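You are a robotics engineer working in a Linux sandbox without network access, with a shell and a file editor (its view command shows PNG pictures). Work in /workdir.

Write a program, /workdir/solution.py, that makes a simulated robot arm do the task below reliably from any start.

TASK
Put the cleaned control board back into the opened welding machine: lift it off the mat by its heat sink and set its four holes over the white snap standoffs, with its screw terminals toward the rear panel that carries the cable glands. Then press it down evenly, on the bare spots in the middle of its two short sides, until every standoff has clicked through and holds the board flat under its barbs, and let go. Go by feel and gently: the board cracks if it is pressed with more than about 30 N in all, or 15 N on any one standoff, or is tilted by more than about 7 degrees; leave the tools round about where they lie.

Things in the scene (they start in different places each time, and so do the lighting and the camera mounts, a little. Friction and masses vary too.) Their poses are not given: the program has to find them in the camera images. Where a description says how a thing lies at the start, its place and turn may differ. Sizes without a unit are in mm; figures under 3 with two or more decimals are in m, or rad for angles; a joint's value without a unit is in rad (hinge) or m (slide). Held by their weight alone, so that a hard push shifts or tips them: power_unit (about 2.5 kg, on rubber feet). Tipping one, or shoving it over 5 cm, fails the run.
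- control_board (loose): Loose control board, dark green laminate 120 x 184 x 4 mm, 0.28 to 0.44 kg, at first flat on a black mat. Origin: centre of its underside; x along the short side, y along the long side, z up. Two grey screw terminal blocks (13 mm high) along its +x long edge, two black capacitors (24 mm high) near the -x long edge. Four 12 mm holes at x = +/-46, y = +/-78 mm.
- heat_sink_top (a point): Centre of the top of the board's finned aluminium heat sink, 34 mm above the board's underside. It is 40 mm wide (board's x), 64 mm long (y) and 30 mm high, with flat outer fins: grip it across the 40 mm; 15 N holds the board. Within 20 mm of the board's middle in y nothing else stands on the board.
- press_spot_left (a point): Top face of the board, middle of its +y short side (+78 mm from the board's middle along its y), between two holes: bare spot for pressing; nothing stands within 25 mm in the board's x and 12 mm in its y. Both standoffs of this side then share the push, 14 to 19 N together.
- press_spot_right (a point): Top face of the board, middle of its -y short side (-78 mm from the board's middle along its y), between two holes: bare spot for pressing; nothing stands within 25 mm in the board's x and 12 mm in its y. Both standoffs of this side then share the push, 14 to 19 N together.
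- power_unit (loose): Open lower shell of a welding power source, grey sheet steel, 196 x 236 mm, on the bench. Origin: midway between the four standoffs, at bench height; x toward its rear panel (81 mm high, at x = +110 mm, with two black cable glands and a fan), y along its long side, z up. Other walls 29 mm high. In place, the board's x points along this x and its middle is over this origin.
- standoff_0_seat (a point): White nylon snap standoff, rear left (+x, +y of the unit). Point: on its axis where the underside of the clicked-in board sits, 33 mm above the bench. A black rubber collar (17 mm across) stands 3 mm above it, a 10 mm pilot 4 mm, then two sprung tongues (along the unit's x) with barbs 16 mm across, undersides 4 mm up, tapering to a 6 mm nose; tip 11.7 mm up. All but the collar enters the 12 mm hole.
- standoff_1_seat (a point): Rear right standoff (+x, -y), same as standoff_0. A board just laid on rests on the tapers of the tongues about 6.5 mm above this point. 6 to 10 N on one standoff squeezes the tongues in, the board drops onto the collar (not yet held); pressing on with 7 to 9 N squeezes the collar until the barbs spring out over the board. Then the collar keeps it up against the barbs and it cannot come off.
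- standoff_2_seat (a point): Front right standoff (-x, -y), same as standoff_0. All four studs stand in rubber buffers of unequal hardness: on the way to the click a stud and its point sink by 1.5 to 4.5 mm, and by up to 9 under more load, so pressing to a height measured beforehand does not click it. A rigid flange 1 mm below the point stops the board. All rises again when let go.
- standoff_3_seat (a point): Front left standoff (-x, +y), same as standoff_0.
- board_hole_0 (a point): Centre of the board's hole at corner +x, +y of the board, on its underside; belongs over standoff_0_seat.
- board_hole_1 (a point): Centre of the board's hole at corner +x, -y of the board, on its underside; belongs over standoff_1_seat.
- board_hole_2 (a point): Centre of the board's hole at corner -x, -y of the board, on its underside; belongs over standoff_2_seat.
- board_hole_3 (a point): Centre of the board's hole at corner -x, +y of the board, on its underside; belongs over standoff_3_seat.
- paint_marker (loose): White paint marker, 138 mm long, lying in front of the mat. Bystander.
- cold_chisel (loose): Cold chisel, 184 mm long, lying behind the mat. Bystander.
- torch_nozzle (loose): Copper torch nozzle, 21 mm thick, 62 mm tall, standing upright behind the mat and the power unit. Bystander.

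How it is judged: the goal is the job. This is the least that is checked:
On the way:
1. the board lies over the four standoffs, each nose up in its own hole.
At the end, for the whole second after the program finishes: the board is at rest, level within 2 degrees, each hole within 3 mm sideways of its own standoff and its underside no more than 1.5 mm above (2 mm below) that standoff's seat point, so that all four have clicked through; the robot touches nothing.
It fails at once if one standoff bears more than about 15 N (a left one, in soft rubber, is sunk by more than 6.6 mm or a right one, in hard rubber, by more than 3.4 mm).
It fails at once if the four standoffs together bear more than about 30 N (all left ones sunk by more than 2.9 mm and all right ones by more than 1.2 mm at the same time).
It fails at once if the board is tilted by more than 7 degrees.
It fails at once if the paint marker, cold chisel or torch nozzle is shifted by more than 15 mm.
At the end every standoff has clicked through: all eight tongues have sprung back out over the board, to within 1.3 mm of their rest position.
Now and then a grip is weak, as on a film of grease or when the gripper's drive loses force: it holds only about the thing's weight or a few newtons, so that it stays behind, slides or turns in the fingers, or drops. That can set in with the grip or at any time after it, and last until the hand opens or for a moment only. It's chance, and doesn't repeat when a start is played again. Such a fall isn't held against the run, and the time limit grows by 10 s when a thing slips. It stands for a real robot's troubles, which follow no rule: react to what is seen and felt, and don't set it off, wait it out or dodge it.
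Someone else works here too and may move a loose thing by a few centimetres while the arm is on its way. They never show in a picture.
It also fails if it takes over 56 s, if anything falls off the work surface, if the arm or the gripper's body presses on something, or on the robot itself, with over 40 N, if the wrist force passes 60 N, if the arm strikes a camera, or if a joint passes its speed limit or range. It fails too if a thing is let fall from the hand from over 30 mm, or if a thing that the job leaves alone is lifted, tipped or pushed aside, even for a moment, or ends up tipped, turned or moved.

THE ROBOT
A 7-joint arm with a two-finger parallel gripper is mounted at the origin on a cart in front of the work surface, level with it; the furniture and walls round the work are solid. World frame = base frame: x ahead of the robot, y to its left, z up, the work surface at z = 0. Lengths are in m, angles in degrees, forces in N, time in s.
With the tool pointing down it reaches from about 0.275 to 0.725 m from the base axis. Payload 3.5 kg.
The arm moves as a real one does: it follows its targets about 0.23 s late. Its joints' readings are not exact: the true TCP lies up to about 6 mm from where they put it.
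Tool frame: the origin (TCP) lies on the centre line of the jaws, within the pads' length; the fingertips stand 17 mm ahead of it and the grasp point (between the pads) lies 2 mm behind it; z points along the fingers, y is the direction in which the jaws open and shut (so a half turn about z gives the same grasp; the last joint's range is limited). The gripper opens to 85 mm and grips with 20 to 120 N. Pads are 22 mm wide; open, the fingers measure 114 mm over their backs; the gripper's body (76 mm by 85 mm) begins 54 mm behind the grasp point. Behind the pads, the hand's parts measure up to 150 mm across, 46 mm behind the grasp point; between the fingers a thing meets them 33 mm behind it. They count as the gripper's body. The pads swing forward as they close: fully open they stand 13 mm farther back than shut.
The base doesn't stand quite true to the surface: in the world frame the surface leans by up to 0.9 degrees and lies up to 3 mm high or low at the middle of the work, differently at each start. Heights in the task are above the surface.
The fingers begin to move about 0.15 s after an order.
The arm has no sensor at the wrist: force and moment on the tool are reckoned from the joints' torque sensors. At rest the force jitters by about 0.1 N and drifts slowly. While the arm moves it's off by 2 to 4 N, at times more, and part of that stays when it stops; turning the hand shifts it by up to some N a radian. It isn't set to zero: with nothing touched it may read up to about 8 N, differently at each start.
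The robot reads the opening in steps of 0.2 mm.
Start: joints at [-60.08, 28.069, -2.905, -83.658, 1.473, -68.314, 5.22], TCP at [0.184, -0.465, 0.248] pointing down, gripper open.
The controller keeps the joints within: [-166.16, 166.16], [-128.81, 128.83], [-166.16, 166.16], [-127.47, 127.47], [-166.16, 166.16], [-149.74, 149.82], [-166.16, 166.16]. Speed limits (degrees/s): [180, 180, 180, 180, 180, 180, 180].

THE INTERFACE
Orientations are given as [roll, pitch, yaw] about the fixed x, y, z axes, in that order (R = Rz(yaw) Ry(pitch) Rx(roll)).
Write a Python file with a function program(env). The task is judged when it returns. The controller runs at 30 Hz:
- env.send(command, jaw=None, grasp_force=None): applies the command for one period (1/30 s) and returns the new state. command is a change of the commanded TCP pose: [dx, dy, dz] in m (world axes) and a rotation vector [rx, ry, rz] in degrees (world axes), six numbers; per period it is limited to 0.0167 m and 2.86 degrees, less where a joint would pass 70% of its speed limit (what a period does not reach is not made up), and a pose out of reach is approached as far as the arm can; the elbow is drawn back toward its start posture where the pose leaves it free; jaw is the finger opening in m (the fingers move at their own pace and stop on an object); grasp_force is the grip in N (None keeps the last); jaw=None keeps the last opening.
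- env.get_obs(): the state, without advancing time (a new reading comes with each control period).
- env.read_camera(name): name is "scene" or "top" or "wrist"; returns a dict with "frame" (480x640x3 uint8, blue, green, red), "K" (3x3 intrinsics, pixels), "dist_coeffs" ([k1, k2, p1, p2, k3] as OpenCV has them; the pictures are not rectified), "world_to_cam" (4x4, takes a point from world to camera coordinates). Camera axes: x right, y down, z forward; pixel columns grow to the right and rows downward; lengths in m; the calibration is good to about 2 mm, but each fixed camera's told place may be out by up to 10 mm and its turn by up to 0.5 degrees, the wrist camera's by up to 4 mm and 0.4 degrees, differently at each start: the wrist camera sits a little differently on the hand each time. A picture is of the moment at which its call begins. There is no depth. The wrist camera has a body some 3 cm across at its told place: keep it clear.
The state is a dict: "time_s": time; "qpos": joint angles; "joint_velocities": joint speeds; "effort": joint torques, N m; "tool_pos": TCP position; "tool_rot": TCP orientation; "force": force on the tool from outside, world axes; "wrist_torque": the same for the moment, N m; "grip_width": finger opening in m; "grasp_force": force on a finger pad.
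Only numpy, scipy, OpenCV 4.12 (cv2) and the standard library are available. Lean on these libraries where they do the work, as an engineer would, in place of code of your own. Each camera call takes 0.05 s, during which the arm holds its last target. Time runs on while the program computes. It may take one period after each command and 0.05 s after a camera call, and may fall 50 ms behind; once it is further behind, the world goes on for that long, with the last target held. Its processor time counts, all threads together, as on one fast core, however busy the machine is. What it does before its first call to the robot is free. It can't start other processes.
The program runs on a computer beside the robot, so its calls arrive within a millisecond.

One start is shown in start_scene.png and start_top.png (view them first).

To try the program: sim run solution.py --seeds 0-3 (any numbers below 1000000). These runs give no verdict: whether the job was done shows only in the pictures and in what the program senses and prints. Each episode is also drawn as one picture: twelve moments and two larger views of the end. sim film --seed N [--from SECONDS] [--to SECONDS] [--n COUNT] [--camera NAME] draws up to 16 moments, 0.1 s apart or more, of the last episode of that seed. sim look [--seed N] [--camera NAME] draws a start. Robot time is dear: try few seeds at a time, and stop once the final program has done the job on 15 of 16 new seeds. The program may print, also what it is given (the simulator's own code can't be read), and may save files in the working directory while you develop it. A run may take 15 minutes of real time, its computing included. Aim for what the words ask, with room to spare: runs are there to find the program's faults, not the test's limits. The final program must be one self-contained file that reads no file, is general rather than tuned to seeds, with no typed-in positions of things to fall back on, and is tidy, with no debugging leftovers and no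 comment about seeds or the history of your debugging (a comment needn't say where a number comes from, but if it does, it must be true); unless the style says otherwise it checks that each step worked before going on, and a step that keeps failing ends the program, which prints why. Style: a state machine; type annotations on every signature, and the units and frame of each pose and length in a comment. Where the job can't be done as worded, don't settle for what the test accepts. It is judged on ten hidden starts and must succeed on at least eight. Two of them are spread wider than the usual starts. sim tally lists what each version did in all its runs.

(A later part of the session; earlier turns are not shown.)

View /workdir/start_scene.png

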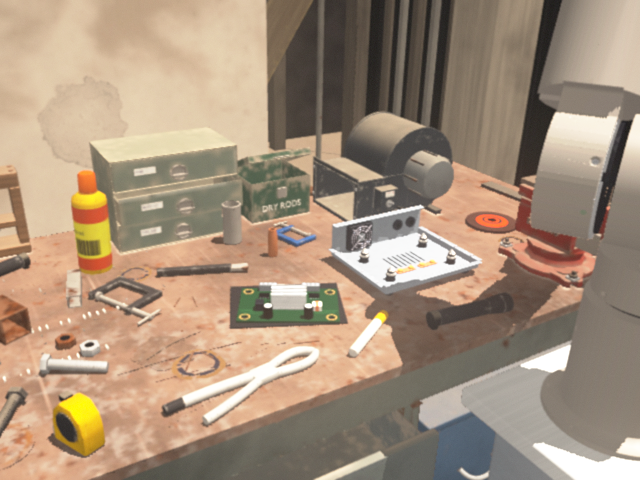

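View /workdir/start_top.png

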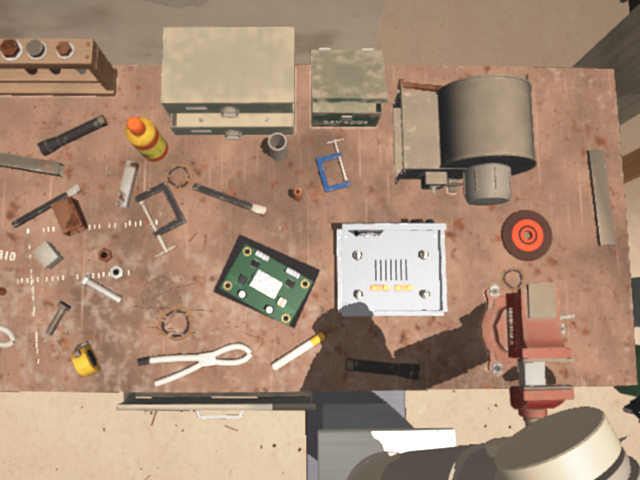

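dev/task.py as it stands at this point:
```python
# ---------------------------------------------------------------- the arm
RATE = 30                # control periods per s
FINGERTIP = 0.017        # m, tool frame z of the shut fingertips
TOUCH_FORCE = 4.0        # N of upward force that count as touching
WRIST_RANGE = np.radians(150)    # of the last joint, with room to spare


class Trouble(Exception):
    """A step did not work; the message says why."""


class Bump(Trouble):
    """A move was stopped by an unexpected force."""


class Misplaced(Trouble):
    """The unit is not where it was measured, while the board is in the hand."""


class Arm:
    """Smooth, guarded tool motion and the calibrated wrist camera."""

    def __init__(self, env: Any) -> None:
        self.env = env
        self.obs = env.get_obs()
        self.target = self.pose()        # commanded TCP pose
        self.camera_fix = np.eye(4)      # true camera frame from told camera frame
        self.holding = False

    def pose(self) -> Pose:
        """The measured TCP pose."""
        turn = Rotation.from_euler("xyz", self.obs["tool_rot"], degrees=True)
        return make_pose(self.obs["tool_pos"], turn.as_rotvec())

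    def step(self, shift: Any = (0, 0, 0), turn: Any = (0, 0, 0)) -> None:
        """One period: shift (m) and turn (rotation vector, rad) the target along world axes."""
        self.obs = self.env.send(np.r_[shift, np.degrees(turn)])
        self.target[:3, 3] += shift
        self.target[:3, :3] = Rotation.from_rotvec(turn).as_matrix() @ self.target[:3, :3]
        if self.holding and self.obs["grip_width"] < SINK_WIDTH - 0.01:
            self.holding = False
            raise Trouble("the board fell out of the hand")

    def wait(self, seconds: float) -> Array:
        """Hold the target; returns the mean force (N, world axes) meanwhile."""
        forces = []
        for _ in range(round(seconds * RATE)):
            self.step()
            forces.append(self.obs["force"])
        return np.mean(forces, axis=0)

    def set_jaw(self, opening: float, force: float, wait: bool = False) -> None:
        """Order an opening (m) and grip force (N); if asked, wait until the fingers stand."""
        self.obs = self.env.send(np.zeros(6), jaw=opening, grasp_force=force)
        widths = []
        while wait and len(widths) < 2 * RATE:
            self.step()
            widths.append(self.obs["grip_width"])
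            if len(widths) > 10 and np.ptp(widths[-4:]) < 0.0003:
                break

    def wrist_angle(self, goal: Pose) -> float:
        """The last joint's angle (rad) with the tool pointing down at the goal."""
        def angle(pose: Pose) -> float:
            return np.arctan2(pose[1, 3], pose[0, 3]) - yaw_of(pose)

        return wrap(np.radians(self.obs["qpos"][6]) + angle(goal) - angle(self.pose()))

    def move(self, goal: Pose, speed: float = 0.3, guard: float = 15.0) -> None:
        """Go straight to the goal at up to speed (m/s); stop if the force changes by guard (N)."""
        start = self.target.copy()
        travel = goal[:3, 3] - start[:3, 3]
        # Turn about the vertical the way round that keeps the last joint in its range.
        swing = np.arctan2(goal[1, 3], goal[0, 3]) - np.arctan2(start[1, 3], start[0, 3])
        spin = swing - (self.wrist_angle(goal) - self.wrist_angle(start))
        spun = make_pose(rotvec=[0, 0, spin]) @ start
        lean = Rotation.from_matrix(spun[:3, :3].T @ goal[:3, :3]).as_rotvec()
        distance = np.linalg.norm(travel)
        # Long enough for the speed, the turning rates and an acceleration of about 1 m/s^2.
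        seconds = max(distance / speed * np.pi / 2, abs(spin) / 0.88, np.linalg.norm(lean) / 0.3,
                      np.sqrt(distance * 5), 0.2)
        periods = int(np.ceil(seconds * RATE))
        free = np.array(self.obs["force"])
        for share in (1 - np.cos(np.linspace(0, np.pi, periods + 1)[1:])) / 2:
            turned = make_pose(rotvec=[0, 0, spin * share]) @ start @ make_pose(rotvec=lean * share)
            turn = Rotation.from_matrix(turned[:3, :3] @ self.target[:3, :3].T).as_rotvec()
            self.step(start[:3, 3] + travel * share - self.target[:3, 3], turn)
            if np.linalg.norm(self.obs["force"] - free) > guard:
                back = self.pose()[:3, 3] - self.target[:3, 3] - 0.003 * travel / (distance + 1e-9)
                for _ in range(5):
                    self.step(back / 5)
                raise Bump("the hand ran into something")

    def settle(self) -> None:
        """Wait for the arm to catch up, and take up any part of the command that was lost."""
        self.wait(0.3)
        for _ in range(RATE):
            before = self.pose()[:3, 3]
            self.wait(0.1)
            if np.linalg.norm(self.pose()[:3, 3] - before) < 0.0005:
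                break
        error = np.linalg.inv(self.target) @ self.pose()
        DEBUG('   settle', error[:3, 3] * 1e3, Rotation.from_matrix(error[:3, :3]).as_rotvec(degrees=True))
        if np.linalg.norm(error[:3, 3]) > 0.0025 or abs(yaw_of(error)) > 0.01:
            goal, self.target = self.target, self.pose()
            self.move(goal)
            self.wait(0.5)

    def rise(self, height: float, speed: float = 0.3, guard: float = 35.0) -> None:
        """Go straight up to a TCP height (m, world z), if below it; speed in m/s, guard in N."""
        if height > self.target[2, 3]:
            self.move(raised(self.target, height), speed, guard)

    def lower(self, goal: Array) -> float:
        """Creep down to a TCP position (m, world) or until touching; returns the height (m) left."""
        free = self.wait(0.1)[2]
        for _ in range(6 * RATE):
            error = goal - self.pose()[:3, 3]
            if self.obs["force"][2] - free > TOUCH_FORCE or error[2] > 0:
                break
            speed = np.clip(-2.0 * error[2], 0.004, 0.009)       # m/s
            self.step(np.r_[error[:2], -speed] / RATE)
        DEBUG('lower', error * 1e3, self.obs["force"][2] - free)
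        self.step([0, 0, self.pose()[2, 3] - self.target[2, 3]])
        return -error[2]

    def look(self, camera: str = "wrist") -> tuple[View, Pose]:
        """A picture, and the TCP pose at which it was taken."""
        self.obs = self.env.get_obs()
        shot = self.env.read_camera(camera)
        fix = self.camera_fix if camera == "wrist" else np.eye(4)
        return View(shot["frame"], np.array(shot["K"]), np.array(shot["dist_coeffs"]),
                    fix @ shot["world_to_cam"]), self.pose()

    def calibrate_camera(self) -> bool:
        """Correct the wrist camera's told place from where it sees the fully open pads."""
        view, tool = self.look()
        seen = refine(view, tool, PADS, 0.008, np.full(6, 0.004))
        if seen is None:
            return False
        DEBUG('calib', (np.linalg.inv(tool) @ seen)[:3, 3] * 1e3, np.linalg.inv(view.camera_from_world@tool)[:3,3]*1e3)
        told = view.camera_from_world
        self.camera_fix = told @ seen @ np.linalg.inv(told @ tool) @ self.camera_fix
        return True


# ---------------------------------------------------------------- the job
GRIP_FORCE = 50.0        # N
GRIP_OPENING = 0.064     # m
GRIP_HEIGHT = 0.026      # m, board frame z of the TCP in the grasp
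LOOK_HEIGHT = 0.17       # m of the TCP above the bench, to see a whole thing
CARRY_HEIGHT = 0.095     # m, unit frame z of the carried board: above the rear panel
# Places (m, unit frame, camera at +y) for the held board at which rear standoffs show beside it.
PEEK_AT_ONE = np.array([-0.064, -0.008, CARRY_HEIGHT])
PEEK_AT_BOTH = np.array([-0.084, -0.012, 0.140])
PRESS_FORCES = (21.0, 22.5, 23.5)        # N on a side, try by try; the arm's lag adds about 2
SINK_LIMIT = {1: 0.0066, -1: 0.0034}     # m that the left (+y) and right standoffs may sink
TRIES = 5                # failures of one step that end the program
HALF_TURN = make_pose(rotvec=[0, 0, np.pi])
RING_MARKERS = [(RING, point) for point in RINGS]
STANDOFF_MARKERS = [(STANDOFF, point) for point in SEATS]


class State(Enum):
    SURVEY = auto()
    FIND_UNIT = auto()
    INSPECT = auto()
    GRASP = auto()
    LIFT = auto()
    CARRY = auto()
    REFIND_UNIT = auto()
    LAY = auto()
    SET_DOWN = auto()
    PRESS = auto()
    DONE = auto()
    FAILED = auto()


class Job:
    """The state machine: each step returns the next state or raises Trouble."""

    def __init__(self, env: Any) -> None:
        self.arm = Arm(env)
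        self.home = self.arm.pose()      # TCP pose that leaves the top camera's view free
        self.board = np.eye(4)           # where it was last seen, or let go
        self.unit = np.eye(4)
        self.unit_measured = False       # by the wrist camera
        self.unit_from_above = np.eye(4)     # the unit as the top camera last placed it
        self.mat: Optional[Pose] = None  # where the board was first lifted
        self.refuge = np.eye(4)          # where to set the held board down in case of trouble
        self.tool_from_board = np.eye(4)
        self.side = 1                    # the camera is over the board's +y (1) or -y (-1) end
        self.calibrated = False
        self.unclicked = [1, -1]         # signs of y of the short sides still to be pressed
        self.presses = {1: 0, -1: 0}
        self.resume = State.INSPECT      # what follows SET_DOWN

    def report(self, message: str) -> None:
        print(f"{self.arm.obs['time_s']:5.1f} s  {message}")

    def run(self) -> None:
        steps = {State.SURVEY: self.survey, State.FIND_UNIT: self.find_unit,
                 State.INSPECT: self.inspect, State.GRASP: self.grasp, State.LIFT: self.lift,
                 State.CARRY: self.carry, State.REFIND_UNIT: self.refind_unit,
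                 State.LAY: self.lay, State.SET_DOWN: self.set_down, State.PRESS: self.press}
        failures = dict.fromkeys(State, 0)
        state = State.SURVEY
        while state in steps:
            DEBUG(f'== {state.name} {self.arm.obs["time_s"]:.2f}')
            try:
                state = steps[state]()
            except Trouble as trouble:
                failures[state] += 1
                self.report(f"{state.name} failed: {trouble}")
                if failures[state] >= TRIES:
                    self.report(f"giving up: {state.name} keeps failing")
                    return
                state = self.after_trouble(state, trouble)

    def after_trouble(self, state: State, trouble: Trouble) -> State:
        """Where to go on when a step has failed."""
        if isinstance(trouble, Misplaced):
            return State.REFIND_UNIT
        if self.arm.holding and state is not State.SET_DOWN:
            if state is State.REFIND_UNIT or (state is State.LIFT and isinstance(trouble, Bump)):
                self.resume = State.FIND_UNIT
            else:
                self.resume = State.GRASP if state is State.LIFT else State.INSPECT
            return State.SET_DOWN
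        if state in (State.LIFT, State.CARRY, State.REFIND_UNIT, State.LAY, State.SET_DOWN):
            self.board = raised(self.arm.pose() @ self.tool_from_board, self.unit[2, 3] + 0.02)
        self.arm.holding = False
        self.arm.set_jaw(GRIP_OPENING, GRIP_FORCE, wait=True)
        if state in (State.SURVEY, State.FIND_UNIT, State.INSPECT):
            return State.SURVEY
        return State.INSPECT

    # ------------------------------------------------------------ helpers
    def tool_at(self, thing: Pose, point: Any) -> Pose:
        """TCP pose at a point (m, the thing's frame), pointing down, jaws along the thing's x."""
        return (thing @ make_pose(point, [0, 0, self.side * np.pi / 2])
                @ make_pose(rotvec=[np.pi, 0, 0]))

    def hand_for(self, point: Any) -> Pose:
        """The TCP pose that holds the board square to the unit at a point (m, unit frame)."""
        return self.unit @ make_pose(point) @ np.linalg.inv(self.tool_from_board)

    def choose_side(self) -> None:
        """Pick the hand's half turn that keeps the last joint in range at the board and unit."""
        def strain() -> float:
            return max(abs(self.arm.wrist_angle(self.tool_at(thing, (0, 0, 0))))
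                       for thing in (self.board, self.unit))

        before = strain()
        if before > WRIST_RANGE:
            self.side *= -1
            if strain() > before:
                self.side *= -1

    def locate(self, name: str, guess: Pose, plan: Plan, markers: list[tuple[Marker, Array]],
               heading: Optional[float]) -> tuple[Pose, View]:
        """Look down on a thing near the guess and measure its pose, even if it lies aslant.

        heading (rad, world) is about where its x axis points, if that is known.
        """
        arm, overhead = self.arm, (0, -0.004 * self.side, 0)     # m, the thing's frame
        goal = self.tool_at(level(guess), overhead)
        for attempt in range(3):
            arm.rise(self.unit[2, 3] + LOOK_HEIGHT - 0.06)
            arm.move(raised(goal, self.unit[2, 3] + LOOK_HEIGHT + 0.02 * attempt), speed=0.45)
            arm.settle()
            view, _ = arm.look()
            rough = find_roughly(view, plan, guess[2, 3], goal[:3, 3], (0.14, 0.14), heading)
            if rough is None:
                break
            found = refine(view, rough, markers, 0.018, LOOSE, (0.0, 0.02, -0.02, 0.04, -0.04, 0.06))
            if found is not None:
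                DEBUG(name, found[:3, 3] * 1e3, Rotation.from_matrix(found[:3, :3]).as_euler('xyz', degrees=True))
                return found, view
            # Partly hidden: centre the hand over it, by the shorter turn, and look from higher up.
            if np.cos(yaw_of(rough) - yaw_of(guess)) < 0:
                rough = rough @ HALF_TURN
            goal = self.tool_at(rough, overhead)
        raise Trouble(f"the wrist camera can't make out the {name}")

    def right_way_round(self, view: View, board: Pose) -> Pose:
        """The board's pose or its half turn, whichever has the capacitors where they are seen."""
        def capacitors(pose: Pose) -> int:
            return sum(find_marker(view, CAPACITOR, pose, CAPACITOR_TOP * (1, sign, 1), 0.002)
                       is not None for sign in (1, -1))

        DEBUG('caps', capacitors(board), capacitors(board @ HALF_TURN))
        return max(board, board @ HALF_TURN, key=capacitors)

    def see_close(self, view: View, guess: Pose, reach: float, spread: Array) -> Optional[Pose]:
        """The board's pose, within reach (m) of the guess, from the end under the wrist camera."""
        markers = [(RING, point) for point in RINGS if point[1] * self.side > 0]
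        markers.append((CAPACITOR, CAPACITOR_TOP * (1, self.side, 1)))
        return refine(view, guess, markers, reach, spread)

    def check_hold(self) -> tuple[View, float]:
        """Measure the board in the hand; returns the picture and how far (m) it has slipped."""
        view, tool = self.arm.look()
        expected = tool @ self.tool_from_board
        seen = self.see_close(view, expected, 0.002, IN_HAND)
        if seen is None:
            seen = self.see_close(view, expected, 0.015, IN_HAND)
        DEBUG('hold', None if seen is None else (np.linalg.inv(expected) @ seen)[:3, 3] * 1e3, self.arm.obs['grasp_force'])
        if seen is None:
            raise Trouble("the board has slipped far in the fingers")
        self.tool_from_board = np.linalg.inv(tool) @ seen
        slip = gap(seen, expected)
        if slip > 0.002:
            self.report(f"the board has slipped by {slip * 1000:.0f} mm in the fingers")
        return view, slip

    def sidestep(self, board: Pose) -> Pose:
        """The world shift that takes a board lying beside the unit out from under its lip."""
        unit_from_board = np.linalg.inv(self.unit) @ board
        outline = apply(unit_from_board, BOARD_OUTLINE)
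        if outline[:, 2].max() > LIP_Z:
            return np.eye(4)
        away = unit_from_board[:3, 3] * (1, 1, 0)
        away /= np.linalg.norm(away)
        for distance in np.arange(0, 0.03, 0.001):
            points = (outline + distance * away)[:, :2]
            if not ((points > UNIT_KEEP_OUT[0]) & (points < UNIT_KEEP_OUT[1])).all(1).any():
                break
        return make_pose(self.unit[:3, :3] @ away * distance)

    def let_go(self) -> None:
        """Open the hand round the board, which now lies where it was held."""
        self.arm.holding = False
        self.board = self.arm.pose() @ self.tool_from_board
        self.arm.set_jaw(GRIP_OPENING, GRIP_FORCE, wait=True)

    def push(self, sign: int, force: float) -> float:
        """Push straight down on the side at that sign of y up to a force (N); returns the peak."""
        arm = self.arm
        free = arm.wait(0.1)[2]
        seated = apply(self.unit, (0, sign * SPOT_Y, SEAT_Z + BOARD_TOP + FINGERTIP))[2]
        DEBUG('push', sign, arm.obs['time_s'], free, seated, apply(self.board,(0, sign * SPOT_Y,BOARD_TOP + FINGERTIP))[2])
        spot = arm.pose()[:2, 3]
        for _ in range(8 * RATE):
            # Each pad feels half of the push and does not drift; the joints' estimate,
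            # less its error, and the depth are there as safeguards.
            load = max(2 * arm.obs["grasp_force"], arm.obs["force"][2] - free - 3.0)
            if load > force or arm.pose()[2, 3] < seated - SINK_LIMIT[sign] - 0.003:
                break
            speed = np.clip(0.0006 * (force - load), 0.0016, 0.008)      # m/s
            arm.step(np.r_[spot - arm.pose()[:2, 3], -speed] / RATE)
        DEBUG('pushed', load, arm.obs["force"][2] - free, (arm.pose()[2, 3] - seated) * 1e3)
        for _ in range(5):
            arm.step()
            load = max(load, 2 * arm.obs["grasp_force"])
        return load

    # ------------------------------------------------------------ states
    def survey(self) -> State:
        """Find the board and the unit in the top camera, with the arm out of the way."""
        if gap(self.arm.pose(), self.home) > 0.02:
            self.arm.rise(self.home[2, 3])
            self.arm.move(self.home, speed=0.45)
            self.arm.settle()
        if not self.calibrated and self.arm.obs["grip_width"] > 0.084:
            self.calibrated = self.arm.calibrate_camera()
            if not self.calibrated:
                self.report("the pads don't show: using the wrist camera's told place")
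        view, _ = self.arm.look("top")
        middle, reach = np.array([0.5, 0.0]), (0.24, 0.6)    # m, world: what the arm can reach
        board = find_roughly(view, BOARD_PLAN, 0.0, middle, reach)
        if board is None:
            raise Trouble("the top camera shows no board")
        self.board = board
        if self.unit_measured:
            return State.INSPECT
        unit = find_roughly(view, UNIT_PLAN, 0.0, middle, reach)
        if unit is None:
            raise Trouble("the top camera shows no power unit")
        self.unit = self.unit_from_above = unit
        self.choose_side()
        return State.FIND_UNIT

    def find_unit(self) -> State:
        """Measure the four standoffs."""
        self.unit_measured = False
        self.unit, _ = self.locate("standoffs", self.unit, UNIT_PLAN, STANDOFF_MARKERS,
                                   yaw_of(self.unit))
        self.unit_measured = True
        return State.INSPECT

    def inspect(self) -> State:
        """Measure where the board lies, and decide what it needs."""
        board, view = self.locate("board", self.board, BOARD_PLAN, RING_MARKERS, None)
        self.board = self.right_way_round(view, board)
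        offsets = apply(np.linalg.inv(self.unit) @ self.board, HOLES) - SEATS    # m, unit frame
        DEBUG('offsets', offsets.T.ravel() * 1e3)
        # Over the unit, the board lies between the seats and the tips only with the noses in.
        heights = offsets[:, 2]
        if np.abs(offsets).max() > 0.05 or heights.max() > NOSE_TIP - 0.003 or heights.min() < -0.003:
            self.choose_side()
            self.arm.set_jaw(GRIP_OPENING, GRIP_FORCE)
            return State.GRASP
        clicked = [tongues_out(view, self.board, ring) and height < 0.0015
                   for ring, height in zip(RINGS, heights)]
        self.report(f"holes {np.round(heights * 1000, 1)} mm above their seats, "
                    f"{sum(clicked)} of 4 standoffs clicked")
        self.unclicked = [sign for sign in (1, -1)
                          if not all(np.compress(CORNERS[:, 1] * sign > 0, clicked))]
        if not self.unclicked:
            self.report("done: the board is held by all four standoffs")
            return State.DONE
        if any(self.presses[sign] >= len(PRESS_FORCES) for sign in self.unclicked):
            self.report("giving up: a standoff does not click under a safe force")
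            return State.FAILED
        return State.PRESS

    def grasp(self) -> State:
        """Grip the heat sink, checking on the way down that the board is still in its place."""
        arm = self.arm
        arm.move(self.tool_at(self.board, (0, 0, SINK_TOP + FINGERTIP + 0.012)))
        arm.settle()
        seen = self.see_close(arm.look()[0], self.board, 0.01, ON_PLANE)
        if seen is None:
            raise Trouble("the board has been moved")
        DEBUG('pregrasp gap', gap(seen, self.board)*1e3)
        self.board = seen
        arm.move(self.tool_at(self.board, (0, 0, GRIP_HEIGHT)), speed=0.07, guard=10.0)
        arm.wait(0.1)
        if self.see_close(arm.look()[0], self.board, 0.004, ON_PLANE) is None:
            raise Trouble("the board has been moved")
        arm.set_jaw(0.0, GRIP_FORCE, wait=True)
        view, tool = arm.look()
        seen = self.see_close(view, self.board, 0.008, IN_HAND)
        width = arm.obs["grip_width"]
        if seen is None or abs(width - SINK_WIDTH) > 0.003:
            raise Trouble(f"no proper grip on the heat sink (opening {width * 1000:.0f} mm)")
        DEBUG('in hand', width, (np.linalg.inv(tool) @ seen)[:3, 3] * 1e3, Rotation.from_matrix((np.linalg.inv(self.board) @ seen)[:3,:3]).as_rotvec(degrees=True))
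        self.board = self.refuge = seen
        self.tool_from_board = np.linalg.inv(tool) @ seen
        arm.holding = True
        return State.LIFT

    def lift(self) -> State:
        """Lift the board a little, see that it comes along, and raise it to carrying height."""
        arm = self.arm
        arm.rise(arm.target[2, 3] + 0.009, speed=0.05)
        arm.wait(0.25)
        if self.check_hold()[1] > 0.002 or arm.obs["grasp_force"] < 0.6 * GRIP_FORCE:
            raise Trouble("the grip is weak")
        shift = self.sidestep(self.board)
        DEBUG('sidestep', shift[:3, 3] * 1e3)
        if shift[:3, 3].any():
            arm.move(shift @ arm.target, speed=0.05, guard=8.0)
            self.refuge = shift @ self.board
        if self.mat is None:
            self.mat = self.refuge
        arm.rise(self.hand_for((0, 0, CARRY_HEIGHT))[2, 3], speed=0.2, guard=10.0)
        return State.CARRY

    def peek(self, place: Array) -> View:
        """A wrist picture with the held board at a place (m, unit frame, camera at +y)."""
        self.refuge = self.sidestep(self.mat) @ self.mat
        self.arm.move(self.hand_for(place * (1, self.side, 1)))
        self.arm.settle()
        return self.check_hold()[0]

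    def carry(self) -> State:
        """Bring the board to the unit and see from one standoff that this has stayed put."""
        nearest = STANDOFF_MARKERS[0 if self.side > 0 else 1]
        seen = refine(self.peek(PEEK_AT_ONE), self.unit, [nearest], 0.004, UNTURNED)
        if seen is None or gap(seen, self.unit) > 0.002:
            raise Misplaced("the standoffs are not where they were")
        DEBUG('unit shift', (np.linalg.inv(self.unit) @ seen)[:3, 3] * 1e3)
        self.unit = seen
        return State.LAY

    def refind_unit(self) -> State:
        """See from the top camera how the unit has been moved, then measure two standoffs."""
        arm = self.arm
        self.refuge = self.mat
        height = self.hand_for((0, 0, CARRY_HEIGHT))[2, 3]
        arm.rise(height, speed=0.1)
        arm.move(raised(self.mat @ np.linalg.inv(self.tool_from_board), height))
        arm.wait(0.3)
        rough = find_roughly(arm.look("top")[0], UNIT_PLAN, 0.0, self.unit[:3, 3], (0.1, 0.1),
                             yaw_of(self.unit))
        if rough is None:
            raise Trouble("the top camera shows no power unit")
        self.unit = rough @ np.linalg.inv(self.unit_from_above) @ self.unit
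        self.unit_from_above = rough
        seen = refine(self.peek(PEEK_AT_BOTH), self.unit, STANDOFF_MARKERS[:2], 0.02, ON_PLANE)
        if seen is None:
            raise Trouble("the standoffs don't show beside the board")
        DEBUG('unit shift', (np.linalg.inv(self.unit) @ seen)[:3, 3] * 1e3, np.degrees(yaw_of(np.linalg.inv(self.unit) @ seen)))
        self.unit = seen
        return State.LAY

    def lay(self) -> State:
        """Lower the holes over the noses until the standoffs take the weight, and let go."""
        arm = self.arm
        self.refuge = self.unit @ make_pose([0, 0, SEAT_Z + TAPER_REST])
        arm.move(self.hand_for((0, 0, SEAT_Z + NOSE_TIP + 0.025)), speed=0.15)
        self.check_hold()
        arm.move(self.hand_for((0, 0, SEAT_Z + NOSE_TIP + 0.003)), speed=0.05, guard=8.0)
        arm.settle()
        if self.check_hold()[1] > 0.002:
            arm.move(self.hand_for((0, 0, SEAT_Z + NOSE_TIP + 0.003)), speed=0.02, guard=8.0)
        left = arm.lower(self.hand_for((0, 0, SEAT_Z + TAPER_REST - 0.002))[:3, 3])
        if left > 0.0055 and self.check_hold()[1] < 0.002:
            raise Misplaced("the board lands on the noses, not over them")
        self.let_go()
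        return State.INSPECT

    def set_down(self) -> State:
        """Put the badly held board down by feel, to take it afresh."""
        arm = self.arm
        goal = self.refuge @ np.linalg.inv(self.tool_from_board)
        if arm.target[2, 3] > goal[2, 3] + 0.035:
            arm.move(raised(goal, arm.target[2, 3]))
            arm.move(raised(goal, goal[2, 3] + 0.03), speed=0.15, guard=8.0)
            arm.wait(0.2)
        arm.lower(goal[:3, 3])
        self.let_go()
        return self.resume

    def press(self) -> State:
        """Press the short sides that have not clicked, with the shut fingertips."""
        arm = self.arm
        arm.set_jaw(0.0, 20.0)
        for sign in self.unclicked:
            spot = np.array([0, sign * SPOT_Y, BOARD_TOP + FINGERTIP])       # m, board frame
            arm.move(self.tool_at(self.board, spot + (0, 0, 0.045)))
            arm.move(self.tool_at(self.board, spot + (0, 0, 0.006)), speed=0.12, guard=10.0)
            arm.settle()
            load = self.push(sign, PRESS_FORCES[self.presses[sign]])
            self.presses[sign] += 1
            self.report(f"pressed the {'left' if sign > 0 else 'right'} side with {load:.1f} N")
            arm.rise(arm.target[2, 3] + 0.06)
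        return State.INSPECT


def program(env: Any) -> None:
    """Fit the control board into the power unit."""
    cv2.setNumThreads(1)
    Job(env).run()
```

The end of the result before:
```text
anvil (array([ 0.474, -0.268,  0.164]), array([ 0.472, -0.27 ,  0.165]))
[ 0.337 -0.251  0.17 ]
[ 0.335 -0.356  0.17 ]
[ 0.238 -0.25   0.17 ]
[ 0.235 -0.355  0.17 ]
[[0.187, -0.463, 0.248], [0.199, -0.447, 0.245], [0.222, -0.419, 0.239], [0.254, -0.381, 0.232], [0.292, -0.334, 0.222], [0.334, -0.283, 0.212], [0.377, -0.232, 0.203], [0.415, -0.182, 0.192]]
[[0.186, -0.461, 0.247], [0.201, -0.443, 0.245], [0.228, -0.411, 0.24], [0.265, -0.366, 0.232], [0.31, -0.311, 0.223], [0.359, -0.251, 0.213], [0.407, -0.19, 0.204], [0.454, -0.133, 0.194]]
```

```bash
cd /workdir/dev; python3 - <<'E'
s=open('task.py').read()
s=s.replace('''    def move(self, goal: Pose, speed: float = 0.3, guard: float = 15.0) -> None:
        """Go straight to the goal at up to speed (m/s); stop if the force changes by guard (N)."""''','''    def move(self, goal: Pose, speed: float = 0.3, guard: float = 15.0, arch: float = 0.0) -> None:
        """Go to a TCP pose at up to speed (m/s); stop if the force changes by guard (N).

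        The path is straight, or bowed upward by arch (m).
        """''')
s=s.replace('''            self.step(start[:3, 3] + travel * share - self.target[:3, 3], turn)
''','''            place = start[:3, 3] + travel * share + (0, 0, arch * np.sin(np.pi * share))
            self.step(place - self.target[:3, 3], turn)
''')
s=s.replace('''            arm.move(raised(goal, self.unit[2, 3] + LOOK_HEIGHT + 0.02 * attempt), speed=0.45)
''','''            arm.move(raised(goal, self.unit[2, 3] + LOOK_HEIGHT + 0.02 * attempt), speed=0.42,
                     arch=HOME_ARCH if self.at_home() else 0.0)
''')
s=s.replace("        if gap(self.arm.pose(), self.home) > 0.02:","        if not self.at_home():").replace("self.arm.move(self.home, speed=0.45)","self.arm.move(self.home, speed=0.42, arch=HOME_ARCH)")
s=s.replace('''    def tool_at(''','''    def at_home(self) -> bool:
        """Whether the arm is at its start pose."""
        return gap(self.arm.pose(), self.home) < 0.02

    def tool_at(''')
s=s.replace("CARRY_HEIGHT = ","HOME_ARCH = 0.06         # m of extra height on the way to and from the start pose, over the vise\nCARRY_HEIGHT = ",1)
s=s.replace('''    def report(self, message: str) -> None:
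''','''    def report(self, message: str) -> None:
        """Print a line with the time."""
''').replace('''    def run(self) -> None:
''','''    def run(self) -> None:
        """Step through the states until the job is done or a step keeps failing."""
''')
open('task.py','w').write(s)
E
cat vision.py task.py | grep -v '^ *DEBUG(' > ../solution.py; cd ..; python3 -m pyflakes solution.py 2>&1 | head; awk 'length>100{print FNR": "length}' solution.py; cat solution.py
```

```text
232: 101
301: 101
445: 101
611: 101
"""Seat the control board on the four snap standoffs of the welding machine.

Units: m, s, N; angles in rad unless a name or comment says degrees.
Frames: world (robot base), tool (TCP), camera, board and unit, as in the task.
A Pose is a 4x4 matrix that takes points from a thing's frame to the world frame,
unless its name (a_from_b) or a comment says otherwise.
"""
from __future__ import annotations

from dataclasses import dataclass
from enum import Enum, auto
from typing import Any, Callable, Optional

import cv2
import numpy as np
from scipy.optimize import least_squares
from scipy.spatial.transform import Rotation

Array = np.ndarray
Pose = np.ndarray

# ---------------------------------------------------------------- the parts
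# Hole and standoff axes: (x, y) in m, the same in the board and unit frames.
CORNERS = np.array([[0.046, 0.078], [0.046, -0.078], [-0.046, -0.078], [-0.046, 0.078]])
BOARD_TOP = 0.004        # m, board frame z of the laminate's top face
SINK_TOP = 0.034         # m, board frame z of the heat sink's top
SINK_WIDTH = 0.040       # m, along the board's x
SPOT_Y = 0.078           # m, board frame |y| of the press spots
SEAT_Z = 0.033           # m, unit frame z of the clicked-in board's underside
TAPER_REST = 0.0065      # m above the seat: underside of a board just laid on
NOSE_TIP = 0.0117        # m above the seat
HOLES = np.c_[CORNERS, np.zeros(4)]              # m, board frame
RINGS = np.c_[CORNERS, np.full(4, BOARD_TOP)]    # m, board frame: gold rings round the holes
SEATS = np.c_[CORNERS, np.full(4, SEAT_Z)]       # m, unit frame
CAPACITOR_TOP = np.array([-0.047, 0.036, 0.028])  # m, board frame; the other one is at -y
BOARD_OUTLINE = np.array([[0.060 * x, 0.092 * y, 0.0] for t in np.linspace(-1, 1, 41)
                          for x, y in ((t, 1), (t, -1), (1, t), (-1, t))])   # m, board frame
LIP_Z = 0.022            # m, unit frame: a board lower than this can be under the walls' lip
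# Lowest and highest (x, y) in m, unit frame, of the lips and cable glands, with a margin.
UNIT_KEEP_OUT = np.array([[-0.101, -0.132], [0.140, 0.132]])


# ---------------------------------------------------------------- geometry
def make_pose(position: Any = (0, 0, 0), rotvec: Any = (0, 0, 0)) -> Pose:
    """Pose from a position (m) and a rotation vector (rad), both in the parent frame."""
    pose = np.eye(4)
    pose[:3, :3] = Rotation.from_rotvec(rotvec).as_matrix()
    pose[:3, 3] = position
    return pose


def apply(pose: Pose, points: Any) -> Array:
    """Points (m, in the pose's own frame) in its parent frame."""
    return np.asarray(points, float) @ pose[:3, :3].T + pose[:3, 3]


def yaw_of(pose: Pose) -> float:
    """Heading (rad) of the pose's x axis about its parent's z."""
    return float(np.arctan2(pose[1, 0], pose[0, 0]))


def wrap(angle: float) -> float:
    """The angle (rad) brought into -pi..pi."""
    return (angle + np.pi) % (2 * np.pi) - np.pi


def level(pose: Pose) -> Pose:
    """The pose with its z axis upright."""
    return make_pose(pose[:3, 3], [0, 0, yaw_of(pose)])


def raised(pose: Pose, height: float) -> Pose:
    """The pose moved straight up or down to a height (m, world z)."""
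    return make_pose([0, 0, height - pose[2, 3]]) @ pose


def gap(first: Pose, second: Pose) -> float:
    """The largest distance (m) between the board's holes in two poses."""
    return float(np.linalg.norm(apply(first, HOLES) - apply(second, HOLES), axis=1).max())


def circle(radius: float, z: float, start: float = 0.0, stop: float = 360.0) -> Array:
    """Points (m) on an arc round the z axis, from start to stop degrees."""
    angle = np.radians(np.linspace(start, stop, 25))
    return np.c_[radius * np.cos(angle), radius * np.sin(angle), np.full(25, z)]


# ---------------------------------------------------------------- pictures
@dataclass
class View:
    """One picture with its calibration."""
    frame: Array
    intrinsics: Array        # pixels
    distortion: Array
    camera_from_world: Pose

    def project(self, points: Array) -> Array:
        """Pixels (column, row) of world points (m), shape (..., 3)."""
        local = apply(self.camera_from_world, points)
        flat = local[..., :2] / local[..., 2:]
        square = np.minimum((flat ** 2).sum(-1, keepdims=True), 2.0)
        k1, k2, _, _, k3 = self.distortion
        flat = flat * (1 + square * (k1 + square * (k2 + square * k3)))
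        return flat * np.diag(self.intrinsics)[:2] + self.intrinsics[:2, 2]

    def sample(self, points: Array) -> Array:
        """Colours (blue, green, red) at a grid of world points (m); NaN outside the picture."""
        return cv2.remap(self.frame.astype(np.float32), self.project(points).astype(np.float32),
                         None, cv2.INTER_LINEAR, borderValue=(np.nan,) * 3)


def greenness(colour: Array) -> Array:
    """+1 on the laminate, -1 on gold, grey and brown, in light or shade."""
    green, other = colour[..., 1], np.maximum(colour[..., 0], colour[..., 2])
    return np.clip(((green - other) / (green + other + 15) - 0.04) / 0.05, -1, 1)


def greyness(colour: Array) -> Array:
    """+1 on grey steel, -1 on the bench and on copper, in light or shade; 0 on black."""
    total = colour.sum(-1)
    redness = (colour[..., 2] - colour[..., 0]) / (total + 1)
    return np.clip((0.10 - redness) / 0.05, -1, 1) * np.clip(total / 100 - 1, 0, 1)


def lightness(colour: Array) -> Array:
    """Brightness, compressed so that shadows count for less."""
    return np.sqrt(colour.mean(-1))


# ---------------------------------------------------------------- rough search
@dataclass(frozen=True)
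class Plan:
    """How a thing looks from above: weighted rectangles, painted in order, in one feature."""
    feature: Callable[[Array], Array]
    height: float            # m, own frame z of the plane in which it is matched
    radius: float            # m, half the side of the template
    patches: tuple           # (x min, x max, |y| min, |y| max in m, own frame; weight)


BOARD_PLAN = Plan(greenness, BOARD_TOP, 0.132, (
    (-0.075, 0.075, 0.0, 0.107, -1.0),       # round about
    (-0.060, 0.060, 0.0, 0.092, 1.0),        # laminate
    (-0.020, 0.020, 0.0, 0.032, -1.0),       # heat sink
    (0.046, 0.060, 0.023, 0.057, -1.0),      # terminal blocks
    (0.021, 0.039, 0.037, 0.057, -1.0),      # chips
    (-0.027, -0.009, 0.043, 0.059, -1.0),    # relay and transformer
    (-0.055, -0.039, 0.027, 0.043, -1.0),    # capacitors
))
UNIT_PLAN = Plan(greyness, 0.015, 0.2, (
    (-0.120, 0.145, 0.0, 0.150, -1.0),       # round about
    (-0.092, 0.116, 0.0, 0.124, 1.0),        # shell
    (-0.036, -0.022, 0.006, 0.050, -6.0),    # copper bars on its floor
))
PLAN_STEP = 0.004        # m per pixel of the rough search
PLAN_SCORE = 0.3         # least share of a perfect match


def find_roughly(view: View, plan: Plan, base_z: float, centre: Array,
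                 reach: tuple[float, float], heading: Optional[float] = None) -> Optional[Pose]:
    """Level pose of a thing at height base_z, within reach (x, y) of centre; all in m, world.

    With a heading (rad, world), only turns within 30 degrees of it are tried.
    """
    def grid(half_x: float, half_y: float) -> list[Array]:
        return np.meshgrid(np.arange(-half_x, half_x + 1e-6, PLAN_STEP),
                           np.arange(-half_y, half_y + 1e-6, PLAN_STEP), indexing="ij")

    x, y = grid(reach[0] + plan.radius, reach[1] + plan.radius)
    points = np.dstack([x + centre[0], y + centre[1], np.full_like(x, base_z + plan.height)])
    picture = np.nan_to_num(plan.feature(view.sample(points)))
    x, y = grid(plan.radius, plan.radius)

    def match(yaw: float, area: Array) -> tuple[float, float, tuple[int, int]]:
        along = x * np.cos(yaw) + y * np.sin(yaw)
        across = np.abs(y * np.cos(yaw) - x * np.sin(yaw))
        template = np.zeros(x.shape, np.float32)
        for x0, x1, y0, y1, weight in plan.patches:
            template[(along >= x0) & (along <= x1) & (across >= y0) & (across <= y1)] = weight
        _, score, _, place = cv2.minMaxLoc(cv2.matchTemplate(area, template, cv2.TM_CCORR))
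        return score / np.abs(template).sum(), yaw, place

    if heading is None:
        yaws = np.radians(np.arange(0, 360, 12))
    else:
        yaws = heading + np.radians(np.arange(-24, 25, 12))
    _, yaw, place = max(match(yaw, picture) for yaw in yaws)
    low = np.maximum(np.array(place[::-1]) - 6, 0)
    area = picture[low[0]:low[0] + len(x) + 12, low[1]:low[1] + len(x) + 12]
    score, yaw, place = max(match(yaw + turn, area) for turn in np.radians(np.arange(-8, 9, 2)))
    if score < PLAN_SCORE:
        return None
    offset = (low + place[::-1]) * PLAN_STEP - reach
    return make_pose([*(centre[:2] + offset), base_z], [0, 0, yaw])


# ---------------------------------------------------------------- fine search
@dataclass(frozen=True)
class Marker:
    """A small feature, drawn as convex solids from the bottom up and matched in the picture."""
    feature: Callable[[Array], Array]
    solids: tuple            # (points in m about the marker's own point; value, NaN to ignore)
    min_score: float


def cone(radius0: float, z0: float, radius1: float, z1: float, *arc: float) -> Array:
    """Corner points (m) of a cone or cylinder round the z axis, or of a sector (degrees)."""
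    return np.vstack([circle(radius0, z0, *arc), circle(radius1, z1, *arc)])


RING = Marker(greenness, (
    (circle(0.0130, 0.0), 1.0),              # laminate
    (circle(0.0097, 0.0), -1.0),             # gold ring
    (circle(0.0075, 0.0), np.nan),           # whatever shows in the hole
), 0.6)
CAPACITOR = Marker(lightness, (
    (circle(0.0080, 0.0), 0.0),              # black sleeve
    (circle(0.0065, 0.0), 1.0),              # bright top
), 0.7)
STANDOFF = Marker(lightness, (
    (cone(0.0118, -0.0185, 0.0115, 0.0), 0.7),             # floor round about
    (cone(0.0103, -0.0185, 0.0103, -0.007), 0.0),          # rubber buffer
    (cone(0.0093, -0.005, 0.0093, -0.001), 1.0),           # flange
    (cone(0.0085, -0.001, 0.0085, 0.003), 0.15),           # collar
    (cone(0.0050, 0.003, 0.0050, 0.004), 1.0),             # pilot
    (cone(0.0080, 0.004, 0.0030, 0.0075, -31, 31), 1.0),   # tongues
    (cone(0.0080, 0.004, 0.0030, 0.0075, 149, 211), 1.0),
    (cone(0.0030, 0.004, 0.0025, 0.011), 1.0),             # nose
), 0.6)


def pad_marker(sign: int) -> Marker:
    """The light edge of the open finger on the tool's +y or -y side, about its rear inner corner."""
    def strip(y0: float, y1: float, z0: float, z1: float) -> Array:
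        return np.array([[0.0, sign * y, z] for y in (y0, y1) for z in (z0, z1)])

    end = np.array([[0, 0, 0], [0, sign * 0.005, 0], [-0.005, 0, 0], [-0.005, sign * 0.0025, 0]])
    return Marker(lightness, (
        (strip(-0.003, 0.008, -0.008, 0.018), 0.0),      # black finger
        (strip(-0.003, 0.003, 0.0, 0.030), 0.0),         # black pad
        (strip(0.0, 0.005, 0.0, 0.030), 1.0),            # the backing plate's edge
        (end, 1.0),                                      # and its rear end
    ), 0.7)


# The pads' markers and their points (m, tool frame) with the hand fully open.
PADS = [(pad_marker(sign), np.array([0.0095, sign * 0.0443, -0.0325])) for sign in (1, -1)]


def find_marker(view: View, marker: Marker, pose: Pose, point: Array,
                reach: float) -> Optional[Array]:
    """Pixel of the marker expected at point (m, in the pose's frame), give or take reach (m)."""
    fine = 4
    outlines = [view.project(apply(pose, solid + point)) for solid, _ in marker.solids]
    corner = np.floor(np.vstack(outlines).min(0)).astype(int)
    size = np.ceil(np.vstack(outlines).max(0)).astype(int) - corner + 1
    depth = apply(view.camera_from_world @ pose, point)[2]
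    margin = int(reach * view.intrinsics[0, 0] / depth) + 2
    low = np.maximum(corner - margin, 0)
    high = np.minimum(corner + size + margin, view.frame.shape[1::-1])
    if depth < 0.05 or (high - low < size + 2).any():
        return None

    canvas = np.full(size[::-1] * fine, np.nan, np.float32)
    for outline, (_, value) in zip(outlines, marker.solids):
        hull = cv2.convexHull(((outline - corner + 0.5) * fine - 0.5).astype(np.float32))
        cv2.fillConvexPoly(canvas, np.round(hull * 16).astype(np.int32), value, shift=4)
    template = cv2.resize(canvas, tuple(size), interpolation=cv2.INTER_AREA)
    window = marker.feature(view.frame[low[1]:high[1], low[0]:high[0]].astype(np.float32))
    scores = cv2.matchTemplate(window, np.nan_to_num(template), cv2.TM_CCOEFF_NORMED,
                               mask=np.isfinite(template).astype(np.uint8))
    scores[~(np.abs(scores) <= 1)] = 0
    _, score, _, (column, row) = cv2.minMaxLoc(scores)
    inside = 0 < column < scores.shape[1] - 1 and 0 < row < scores.shape[0] - 1
    if score < marker.min_score or not inside:
        return None
    lines = scores[row, column - 1:column + 2], scores[row - 1:row + 2, column]
    fraction = np.array([(c - a) / (2 * (2 * b - a - c) + 1e-9) for a, b, c in lines])
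    return view.project(apply(pose, point)) + low + (column, row) + fraction - corner


# How far a guessed pose may be out, along (m) and about (rad) its own axes.
LOOSE = np.array([0.05, 0.05, 0.03, 0.2, 0.2, 0.5])
ON_PLANE = np.array([0.05, 0.05, 0.001, 0.002, 0.002, 0.5])
UNTURNED = np.array([0.05, 0.05, 0.0005, 0.001, 0.001, 0.001])
IN_HAND = np.array([0.002, 0.01, 0.01, 0.1, 0.01, 0.02])
PIXEL_NOISE = 0.3


def refine(view: View, guess: Pose, markers: list[tuple[Marker, Array]], reach: float,
           spread: Array, lifts: tuple[float, ...] = (0.0,)) -> Optional[Pose]:
    """The pose that puts the markers (m, own frame) where they are seen.

    Each is sought within reach (m) of the guess, lifted by each of lifts (m, own z) in turn.
    None unless all are found and agree with each other and with the guess's spread.
    """
    pose = guess
    points = np.array([point for _, point in markers])
    for search, tries in ((reach, lifts), (0.003, (0.0,))):
        pixels = []
        for marker, point in markers:
            finds = (find_marker(view, marker, pose, point + (0, 0, lift), search) for lift in tries)
            pixels.append(next((pixel for pixel in finds if pixel is not None), None))
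            if pixels[-1] is None:
                return None

        def residuals(change: Array) -> Array:
            moved = guess @ make_pose(change[:3], change[3:])
            misses = (view.project(apply(moved, points)) - pixels) / PIXEL_NOISE
            return np.r_[misses.ravel(), change / spread]

        fit = least_squares(residuals, np.zeros(6), method="lm", x_scale=spread)
        pose = guess @ make_pose(fit.x[:3], fit.x[3:])
    return pose if np.abs(fit.fun).max() < 6 else None


def tongues_out(view: View, board: Pose, ring: Array) -> bool:
    """Whether both tongues at a ring (m, board frame) cover the dark gap round the hole."""
< truncated lines 322-574 >
...    """Whether the arm is at its start pose."""
        return gap(self.arm.pose(), self.home) < 0.02

    def tool_at(self, thing: Pose, point: Any) -> Pose:
        """TCP pose at a point (m, the thing's frame), pointing down, jaws along the thing's x."""
        return (thing @ make_pose(point, [0, 0, self.side * np.pi / 2])
                @ make_pose(rotvec=[np.pi, 0, 0]))

    def hand_for(self, point: Any) -> Pose:
        """The TCP pose that holds the board square to the unit at a point (m, unit frame)."""
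        return self.unit @ make_pose(point) @ np.linalg.inv(self.tool_from_board)

    def choose_side(self) -> None:
        """Pick the hand's half turn that keeps the last joint in range at the board and unit."""
        def strain() -> float:
            return max(abs(self.arm.wrist_angle(self.tool_at(thing, (0, 0, 0))))
                       for thing in (self.board, self.unit))

        before = strain()
        if before > WRIST_RANGE:
            self.side *= -1
            if strain() > before:
                self.side *= -1

    def locate(self, name: str, guess: Pose, plan: Plan, markers: list[tuple[Marker, Array]],
               heading: Optional[float]) -> tuple[Pose, View]:
        """Look down on a thing near the guess and measure its pose, even if it lies aslant.

        heading (rad, world) is about where its x axis points, if that is known.
        """
        arm, overhead = self.arm, (0, -0.004 * self.side, 0)     # m, the thing's frame
        goal = self.tool_at(level(guess), overhead)
        for attempt in range(3):
            arm.rise(self.unit[2, 3] + LOOK_HEIGHT - 0.06)
            arm.move(raised(goal, self.unit[2, 3] + LOOK_HEIGHT + 0.02 * attempt), speed=0.42,
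                     arch=HOME_ARCH if self.at_home() else 0.0)
            arm.settle()
            view, _ = arm.look()
            rough = find_roughly(view, plan, guess[2, 3], goal[:3, 3], (0.14, 0.14), heading)
            if rough is None:
                break
            found = refine(view, rough, markers, 0.018, LOOSE, (0.0, 0.02, -0.02, 0.04, -0.04, 0.06))
            if found is not None:
                return found, view
            # Partly hidden: centre the hand over it, by the shorter turn, and look from higher up.
            if np.cos(yaw_of(rough) - yaw_of(guess)) < 0:
                rough = rough @ HALF_TURN
            goal = self.tool_at(rough, overhead)
        raise Trouble(f"the wrist camera can't make out the {name}")

    def right_way_round(self, view: View, board: Pose) -> Pose:
        """The board's pose or its half turn, whichever has the capacitors where they are seen."""
        def capacitors(pose: Pose) -> int:
            return sum(find_marker(view, CAPACITOR, pose, CAPACITOR_TOP * (1, sign, 1), 0.002)
                       is not None for sign in (1, -1))

        return max(board, board @ HALF_TURN, key=capacitors)

    def see_close(self, view: View, guess: Pose, reach: float, spread: Array) -> Optional[Pose]:
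        """The board's pose, within reach (m) of the guess, from the end under the wrist camera."""
        markers = [(RING, point) for point in RINGS if point[1] * self.side > 0]
        markers.append((CAPACITOR, CAPACITOR_TOP * (1, self.side, 1)))
        return refine(view, guess, markers, reach, spread)

    def check_hold(self) -> tuple[View, float]:
        """Measure the board in the hand; returns the picture and how far (m) it has slipped."""
        view, tool = self.arm.look()
        expected = tool @ self.tool_from_board
        seen = self.see_close(view, expected, 0.002, IN_HAND)
        if seen is None:
            seen = self.see_close(view, expected, 0.015, IN_HAND)
        if seen is None:
            raise Trouble("the board has slipped far in the fingers")
        self.tool_from_board = np.linalg.inv(tool) @ seen
        slip = gap(seen, expected)
        if slip > 0.002:
            self.report(f"the board has slipped by {slip * 1000:.0f} mm in the fingers")
        return view, slip

    def sidestep(self, board: Pose) -> Pose:
        """The world shift that takes a board lying beside the unit out from under its lip."""
        unit_from_board = np.linalg.inv(self.unit) @ board
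        outline = apply(unit_from_board, BOARD_OUTLINE)
        if outline[:, 2].max() > LIP_Z:
            return np.eye(4)
        away = unit_from_board[:3, 3] * (1, 1, 0)
        away /= np.linalg.norm(away)
        for distance in np.arange(0, 0.03, 0.001):
            points = (outline + distance * away)[:, :2]
            if not ((points > UNIT_KEEP_OUT[0]) & (points < UNIT_KEEP_OUT[1])).all(1).any():
                break
        return make_pose(self.unit[:3, :3] @ away * distance)

    def let_go(self) -> None:
        """Open the hand round the board, which now lies where it was held."""
        self.arm.holding = False
        self.board = self.arm.pose() @ self.tool_from_board
        self.arm.set_jaw(GRIP_OPENING, GRIP_FORCE, wait=True)

    def push(self, sign: int, force: float) -> float:
        """Push straight down on the side at that sign of y up to a force (N); returns the peak."""
        arm = self.arm
        free = arm.wait(0.1)[2]
        seated = apply(self.unit, (0, sign * SPOT_Y, SEAT_Z + BOARD_TOP + FINGERTIP))[2]
        spot = arm.pose()[:2, 3]
        for _ in range(8 * RATE):
            # Each pad feels half of the push and does not drift; the joints' estimate,
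            # less its error, and the depth are there as safeguards.
            load = max(2 * arm.obs["grasp_force"], arm.obs["force"][2] - free - 3.0)
            if load > force or arm.pose()[2, 3] < seated - SINK_LIMIT[sign] - 0.003:
                break
            speed = np.clip(0.0006 * (force - load), 0.0016, 0.008)      # m/s
            arm.step(np.r_[spot - arm.pose()[:2, 3], -speed] / RATE)
        for _ in range(5):
            arm.step()
            load = max(load, 2 * arm.obs["grasp_force"])
        return load

    # ------------------------------------------------------------ states
    def survey(self) -> State:
        """Find the board and the unit in the top camera, with the arm out of the way."""
        if not self.at_home():
            self.arm.rise(self.home[2, 3])
            self.arm.move(self.home, speed=0.42, arch=HOME_ARCH)
            self.arm.settle()
        if not self.calibrated and self.arm.obs["grip_width"] > 0.084:
            self.calibrated = self.arm.calibrate_camera()
            if not self.calibrated:
                self.report("the pads don't show: using the wrist camera's told place")
        view, _ = self.arm.look("top")
        middle, reach = np.array([0.5, 0.0]), (0.24, 0.6)    # m, world: what the arm can reach
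        board = find_roughly(view, BOARD_PLAN, 0.0, middle, reach)
        if board is None:
            raise Trouble("the top camera shows no board")
        self.board = board
        if self.unit_measured:
            return State.INSPECT
        unit = find_roughly(view, UNIT_PLAN, 0.0, middle, reach)
        if unit is None:
            raise Trouble("the top camera shows no power unit")
        self.unit = self.unit_from_above = unit
        self.choose_side()
        return State.FIND_UNIT

    def find_unit(self) -> State:
        """Measure the four standoffs."""
        self.unit_measured = False
        self.unit, _ = self.locate("standoffs", self.unit, UNIT_PLAN, STANDOFF_MARKERS,
                                   yaw_of(self.unit))
        self.unit_measured = True
        return State.INSPECT

    def inspect(self) -> State:
        """Measure where the board lies, and decide what it needs."""
        board, view = self.locate("board", self.board, BOARD_PLAN, RING_MARKERS, None)
        self.board = self.right_way_round(view, board)
        unit_from_board = np.linalg.inv(self.unit) @ self.board
        offsets = apply(unit_from_board, HOLES) - SEATS          # m, unit frame
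        heights = offsets[:, 2]
        # Square over the unit, the board can lie well below the tips only with the noses in.
        if (np.abs(offsets).max() > 0.05 or abs(yaw_of(unit_from_board)) > 0.04
                or heights.max() > NOSE_TIP - 0.0035):
            self.choose_side()
            self.arm.set_jaw(GRIP_OPENING, GRIP_FORCE)
            return State.GRASP
        clicked = [tongues_out(view, self.board, ring) and height < 0.0015
                   for ring, height in zip(RINGS, heights)]
        self.report(f"holes {np.round(heights * 1000, 1)} mm above their seats, "
                    f"{sum(clicked)} of 4 standoffs clicked")
        self.unclicked = [sign for sign in (1, -1)
                          if not all(np.compress(CORNERS[:, 1] * sign > 0, clicked))]
        if not self.unclicked:
            self.report("done: the board is held by all four standoffs")
            return State.DONE
        if any(self.presses[sign] >= len(PRESS_FORCES) for sign in self.unclicked):
            self.report("giving up: a standoff does not click under a safe force")
            return State.FAILED
        return State.PRESS

    def grasp(self) -> State:
        """Grip the heat sink, checking on the way down that the board is still in its place."""
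        arm = self.arm
        arm.move(self.tool_at(self.board, (0, 0, SINK_TOP + FINGERTIP + 0.012)))
        arm.settle()
        seen = self.see_close(arm.look()[0], self.board, 0.01, ON_PLANE)
        if seen is None:
            raise Trouble("the board has been moved")
        self.board = seen
        arm.move(self.tool_at(self.board, (0, 0, GRIP_HEIGHT)), speed=0.07, guard=10.0)
        arm.wait(0.1)
        if self.see_close(arm.look()[0], self.board, 0.004, ON_PLANE) is None:
            raise Trouble("the board has been moved")
        arm.set_jaw(0.0, GRIP_FORCE, wait=True)
        view, tool = arm.look()
        seen = self.see_close(view, self.board, 0.008, IN_HAND)
        width = arm.obs["grip_width"]
        if seen is None or abs(width - SINK_WIDTH) > 0.003:
            raise Trouble(f"no proper grip on the heat sink (opening {width * 1000:.0f} mm)")
        self.board = self.refuge = seen
        self.tool_from_board = np.linalg.inv(tool) @ seen
        arm.holding = True
        return State.LIFT

    def lift(self) -> State:
        """Lift the board a little, see that it comes along, and raise it to carrying height."""
        arm = self.arm
        arm.rise(arm.target[2, 3] + 0.009, speed=0.05)
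        arm.wait(0.25)
        if self.check_hold()[1] > 0.002 or arm.obs["grasp_force"] < 0.6 * GRIP_FORCE:
            raise Trouble("the grip is weak")
        shift = self.sidestep(self.board)
        if shift[:3, 3].any():
            arm.move(raised(shift @ arm.target, arm.target[2, 3] + 0.006), speed=0.05, guard=8.0)
            self.refuge = shift @ self.board
        if self.mat is None:
            self.mat = self.refuge
        arm.rise(self.hand_for((0, 0, CARRY_HEIGHT))[2, 3], speed=0.2, guard=10.0)
        return State.CARRY

    def peek(self, place: Array) -> View:
        """A wrist picture with the held board at a place (m, unit frame, camera at +y)."""
        self.refuge = self.sidestep(self.mat) @ self.mat
        self.arm.move(self.hand_for(place * (1, self.side, 1)))
        self.arm.settle()
        return self.check_hold()[0]

    def carry(self) -> State:
        """Bring the board to the unit and see from one standoff that this has stayed put."""
        nearest = STANDOFF_MARKERS[0 if self.side > 0 else 1]
        seen = refine(self.peek(PEEK_AT_ONE), self.unit, [nearest], 0.004, UNTURNED)
        if seen is None or gap(seen, self.unit) > 0.002:
            raise Misplaced("the standoffs are not where they were")
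        self.unit = seen
        return State.LAY

    def refind_unit(self) -> State:
        """See from the top camera how the unit has been moved, then measure two standoffs."""
        arm = self.arm
        self.refuge = self.mat
        height = self.hand_for((0, 0, CARRY_HEIGHT))[2, 3]
        arm.rise(height, speed=0.1)
        arm.move(raised(self.mat @ np.linalg.inv(self.tool_from_board), height))
        arm.wait(0.3)
        rough = find_roughly(arm.look("top")[0], UNIT_PLAN, 0.0, self.unit[:3, 3], (0.1, 0.1),
                             yaw_of(self.unit))
        if rough is None:
            raise Trouble("the top camera shows no power unit")
        self.unit = rough @ np.linalg.inv(self.unit_from_above) @ self.unit
        self.unit_from_above = rough
        seen = refine(self.peek(PEEK_AT_BOTH), self.unit, STANDOFF_MARKERS[:2], 0.02, ON_PLANE)
        if seen is None:
            raise Trouble("the standoffs don't show beside the board")
        self.unit = seen
        return State.LAY

    def lay(self) -> State:
        """Lower the holes over the noses until the standoffs take the weight, and let go."""
        arm = self.arm
        self.refuge = self.unit @ make_pose([0, 0, SEAT_Z + TAPER_REST])
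        arm.move(self.hand_for((0, 0, SEAT_Z + NOSE_TIP + 0.025)), speed=0.15)
        self.check_hold()
        arm.move(self.hand_for((0, 0, SEAT_Z + NOSE_TIP + 0.003)), speed=0.05, guard=8.0)
        arm.settle()
        if self.check_hold()[1] > 0.002:
            arm.move(self.hand_for((0, 0, SEAT_Z + NOSE_TIP + 0.003)), speed=0.02, guard=8.0)
        left = arm.lower(self.hand_for((0, 0, SEAT_Z + TAPER_REST - 0.002))[:3, 3])
        if left > 0.0055 and self.check_hold()[1] < 0.002:
            raise Misplaced("the board lands on the noses, not over them")
        self.let_go()
        return State.INSPECT

    def set_down(self) -> State:
        """Put the badly held board down by feel, to take it afresh."""
        arm = self.arm
        goal = self.refuge @ np.linalg.inv(self.tool_from_board)
        if arm.target[2, 3] > goal[2, 3] + 0.035:
            arm.move(raised(goal, arm.target[2, 3]))
            arm.move(raised(goal, goal[2, 3] + 0.03), speed=0.15, guard=8.0)
            arm.wait(0.2)
        arm.lower(goal[:3, 3])
        self.let_go()
        return self.resume

    def press(self) -> State:
        """Press the short sides that have not clicked, with the shut fingertips."""
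        arm = self.arm
        arm.set_jaw(0.0, 20.0)
        for sign in self.unclicked:
            spot = np.array([0, sign * SPOT_Y, BOARD_TOP + FINGERTIP])       # m, board frame
            arm.move(self.tool_at(self.board, spot + (0, 0, 0.045)))
            arm.move(self.tool_at(self.board, spot + (0, 0, 0.006)), speed=0.12, guard=10.0)
            arm.settle()
            load = self.push(sign, PRESS_FORCES[self.presses[sign]])
            self.presses[sign] += 1
            self.report(f"pressed the {'left' if sign > 0 else 'right'} side with {load:.1f} N")
            arm.rise(arm.target[2, 3] + 0.06)
        return State.INSPECT


def program(env: Any) -> None:
    """Fit the control board into the power unit."""
    cv2.setNumThreads(1)
    Job(env).run()
```

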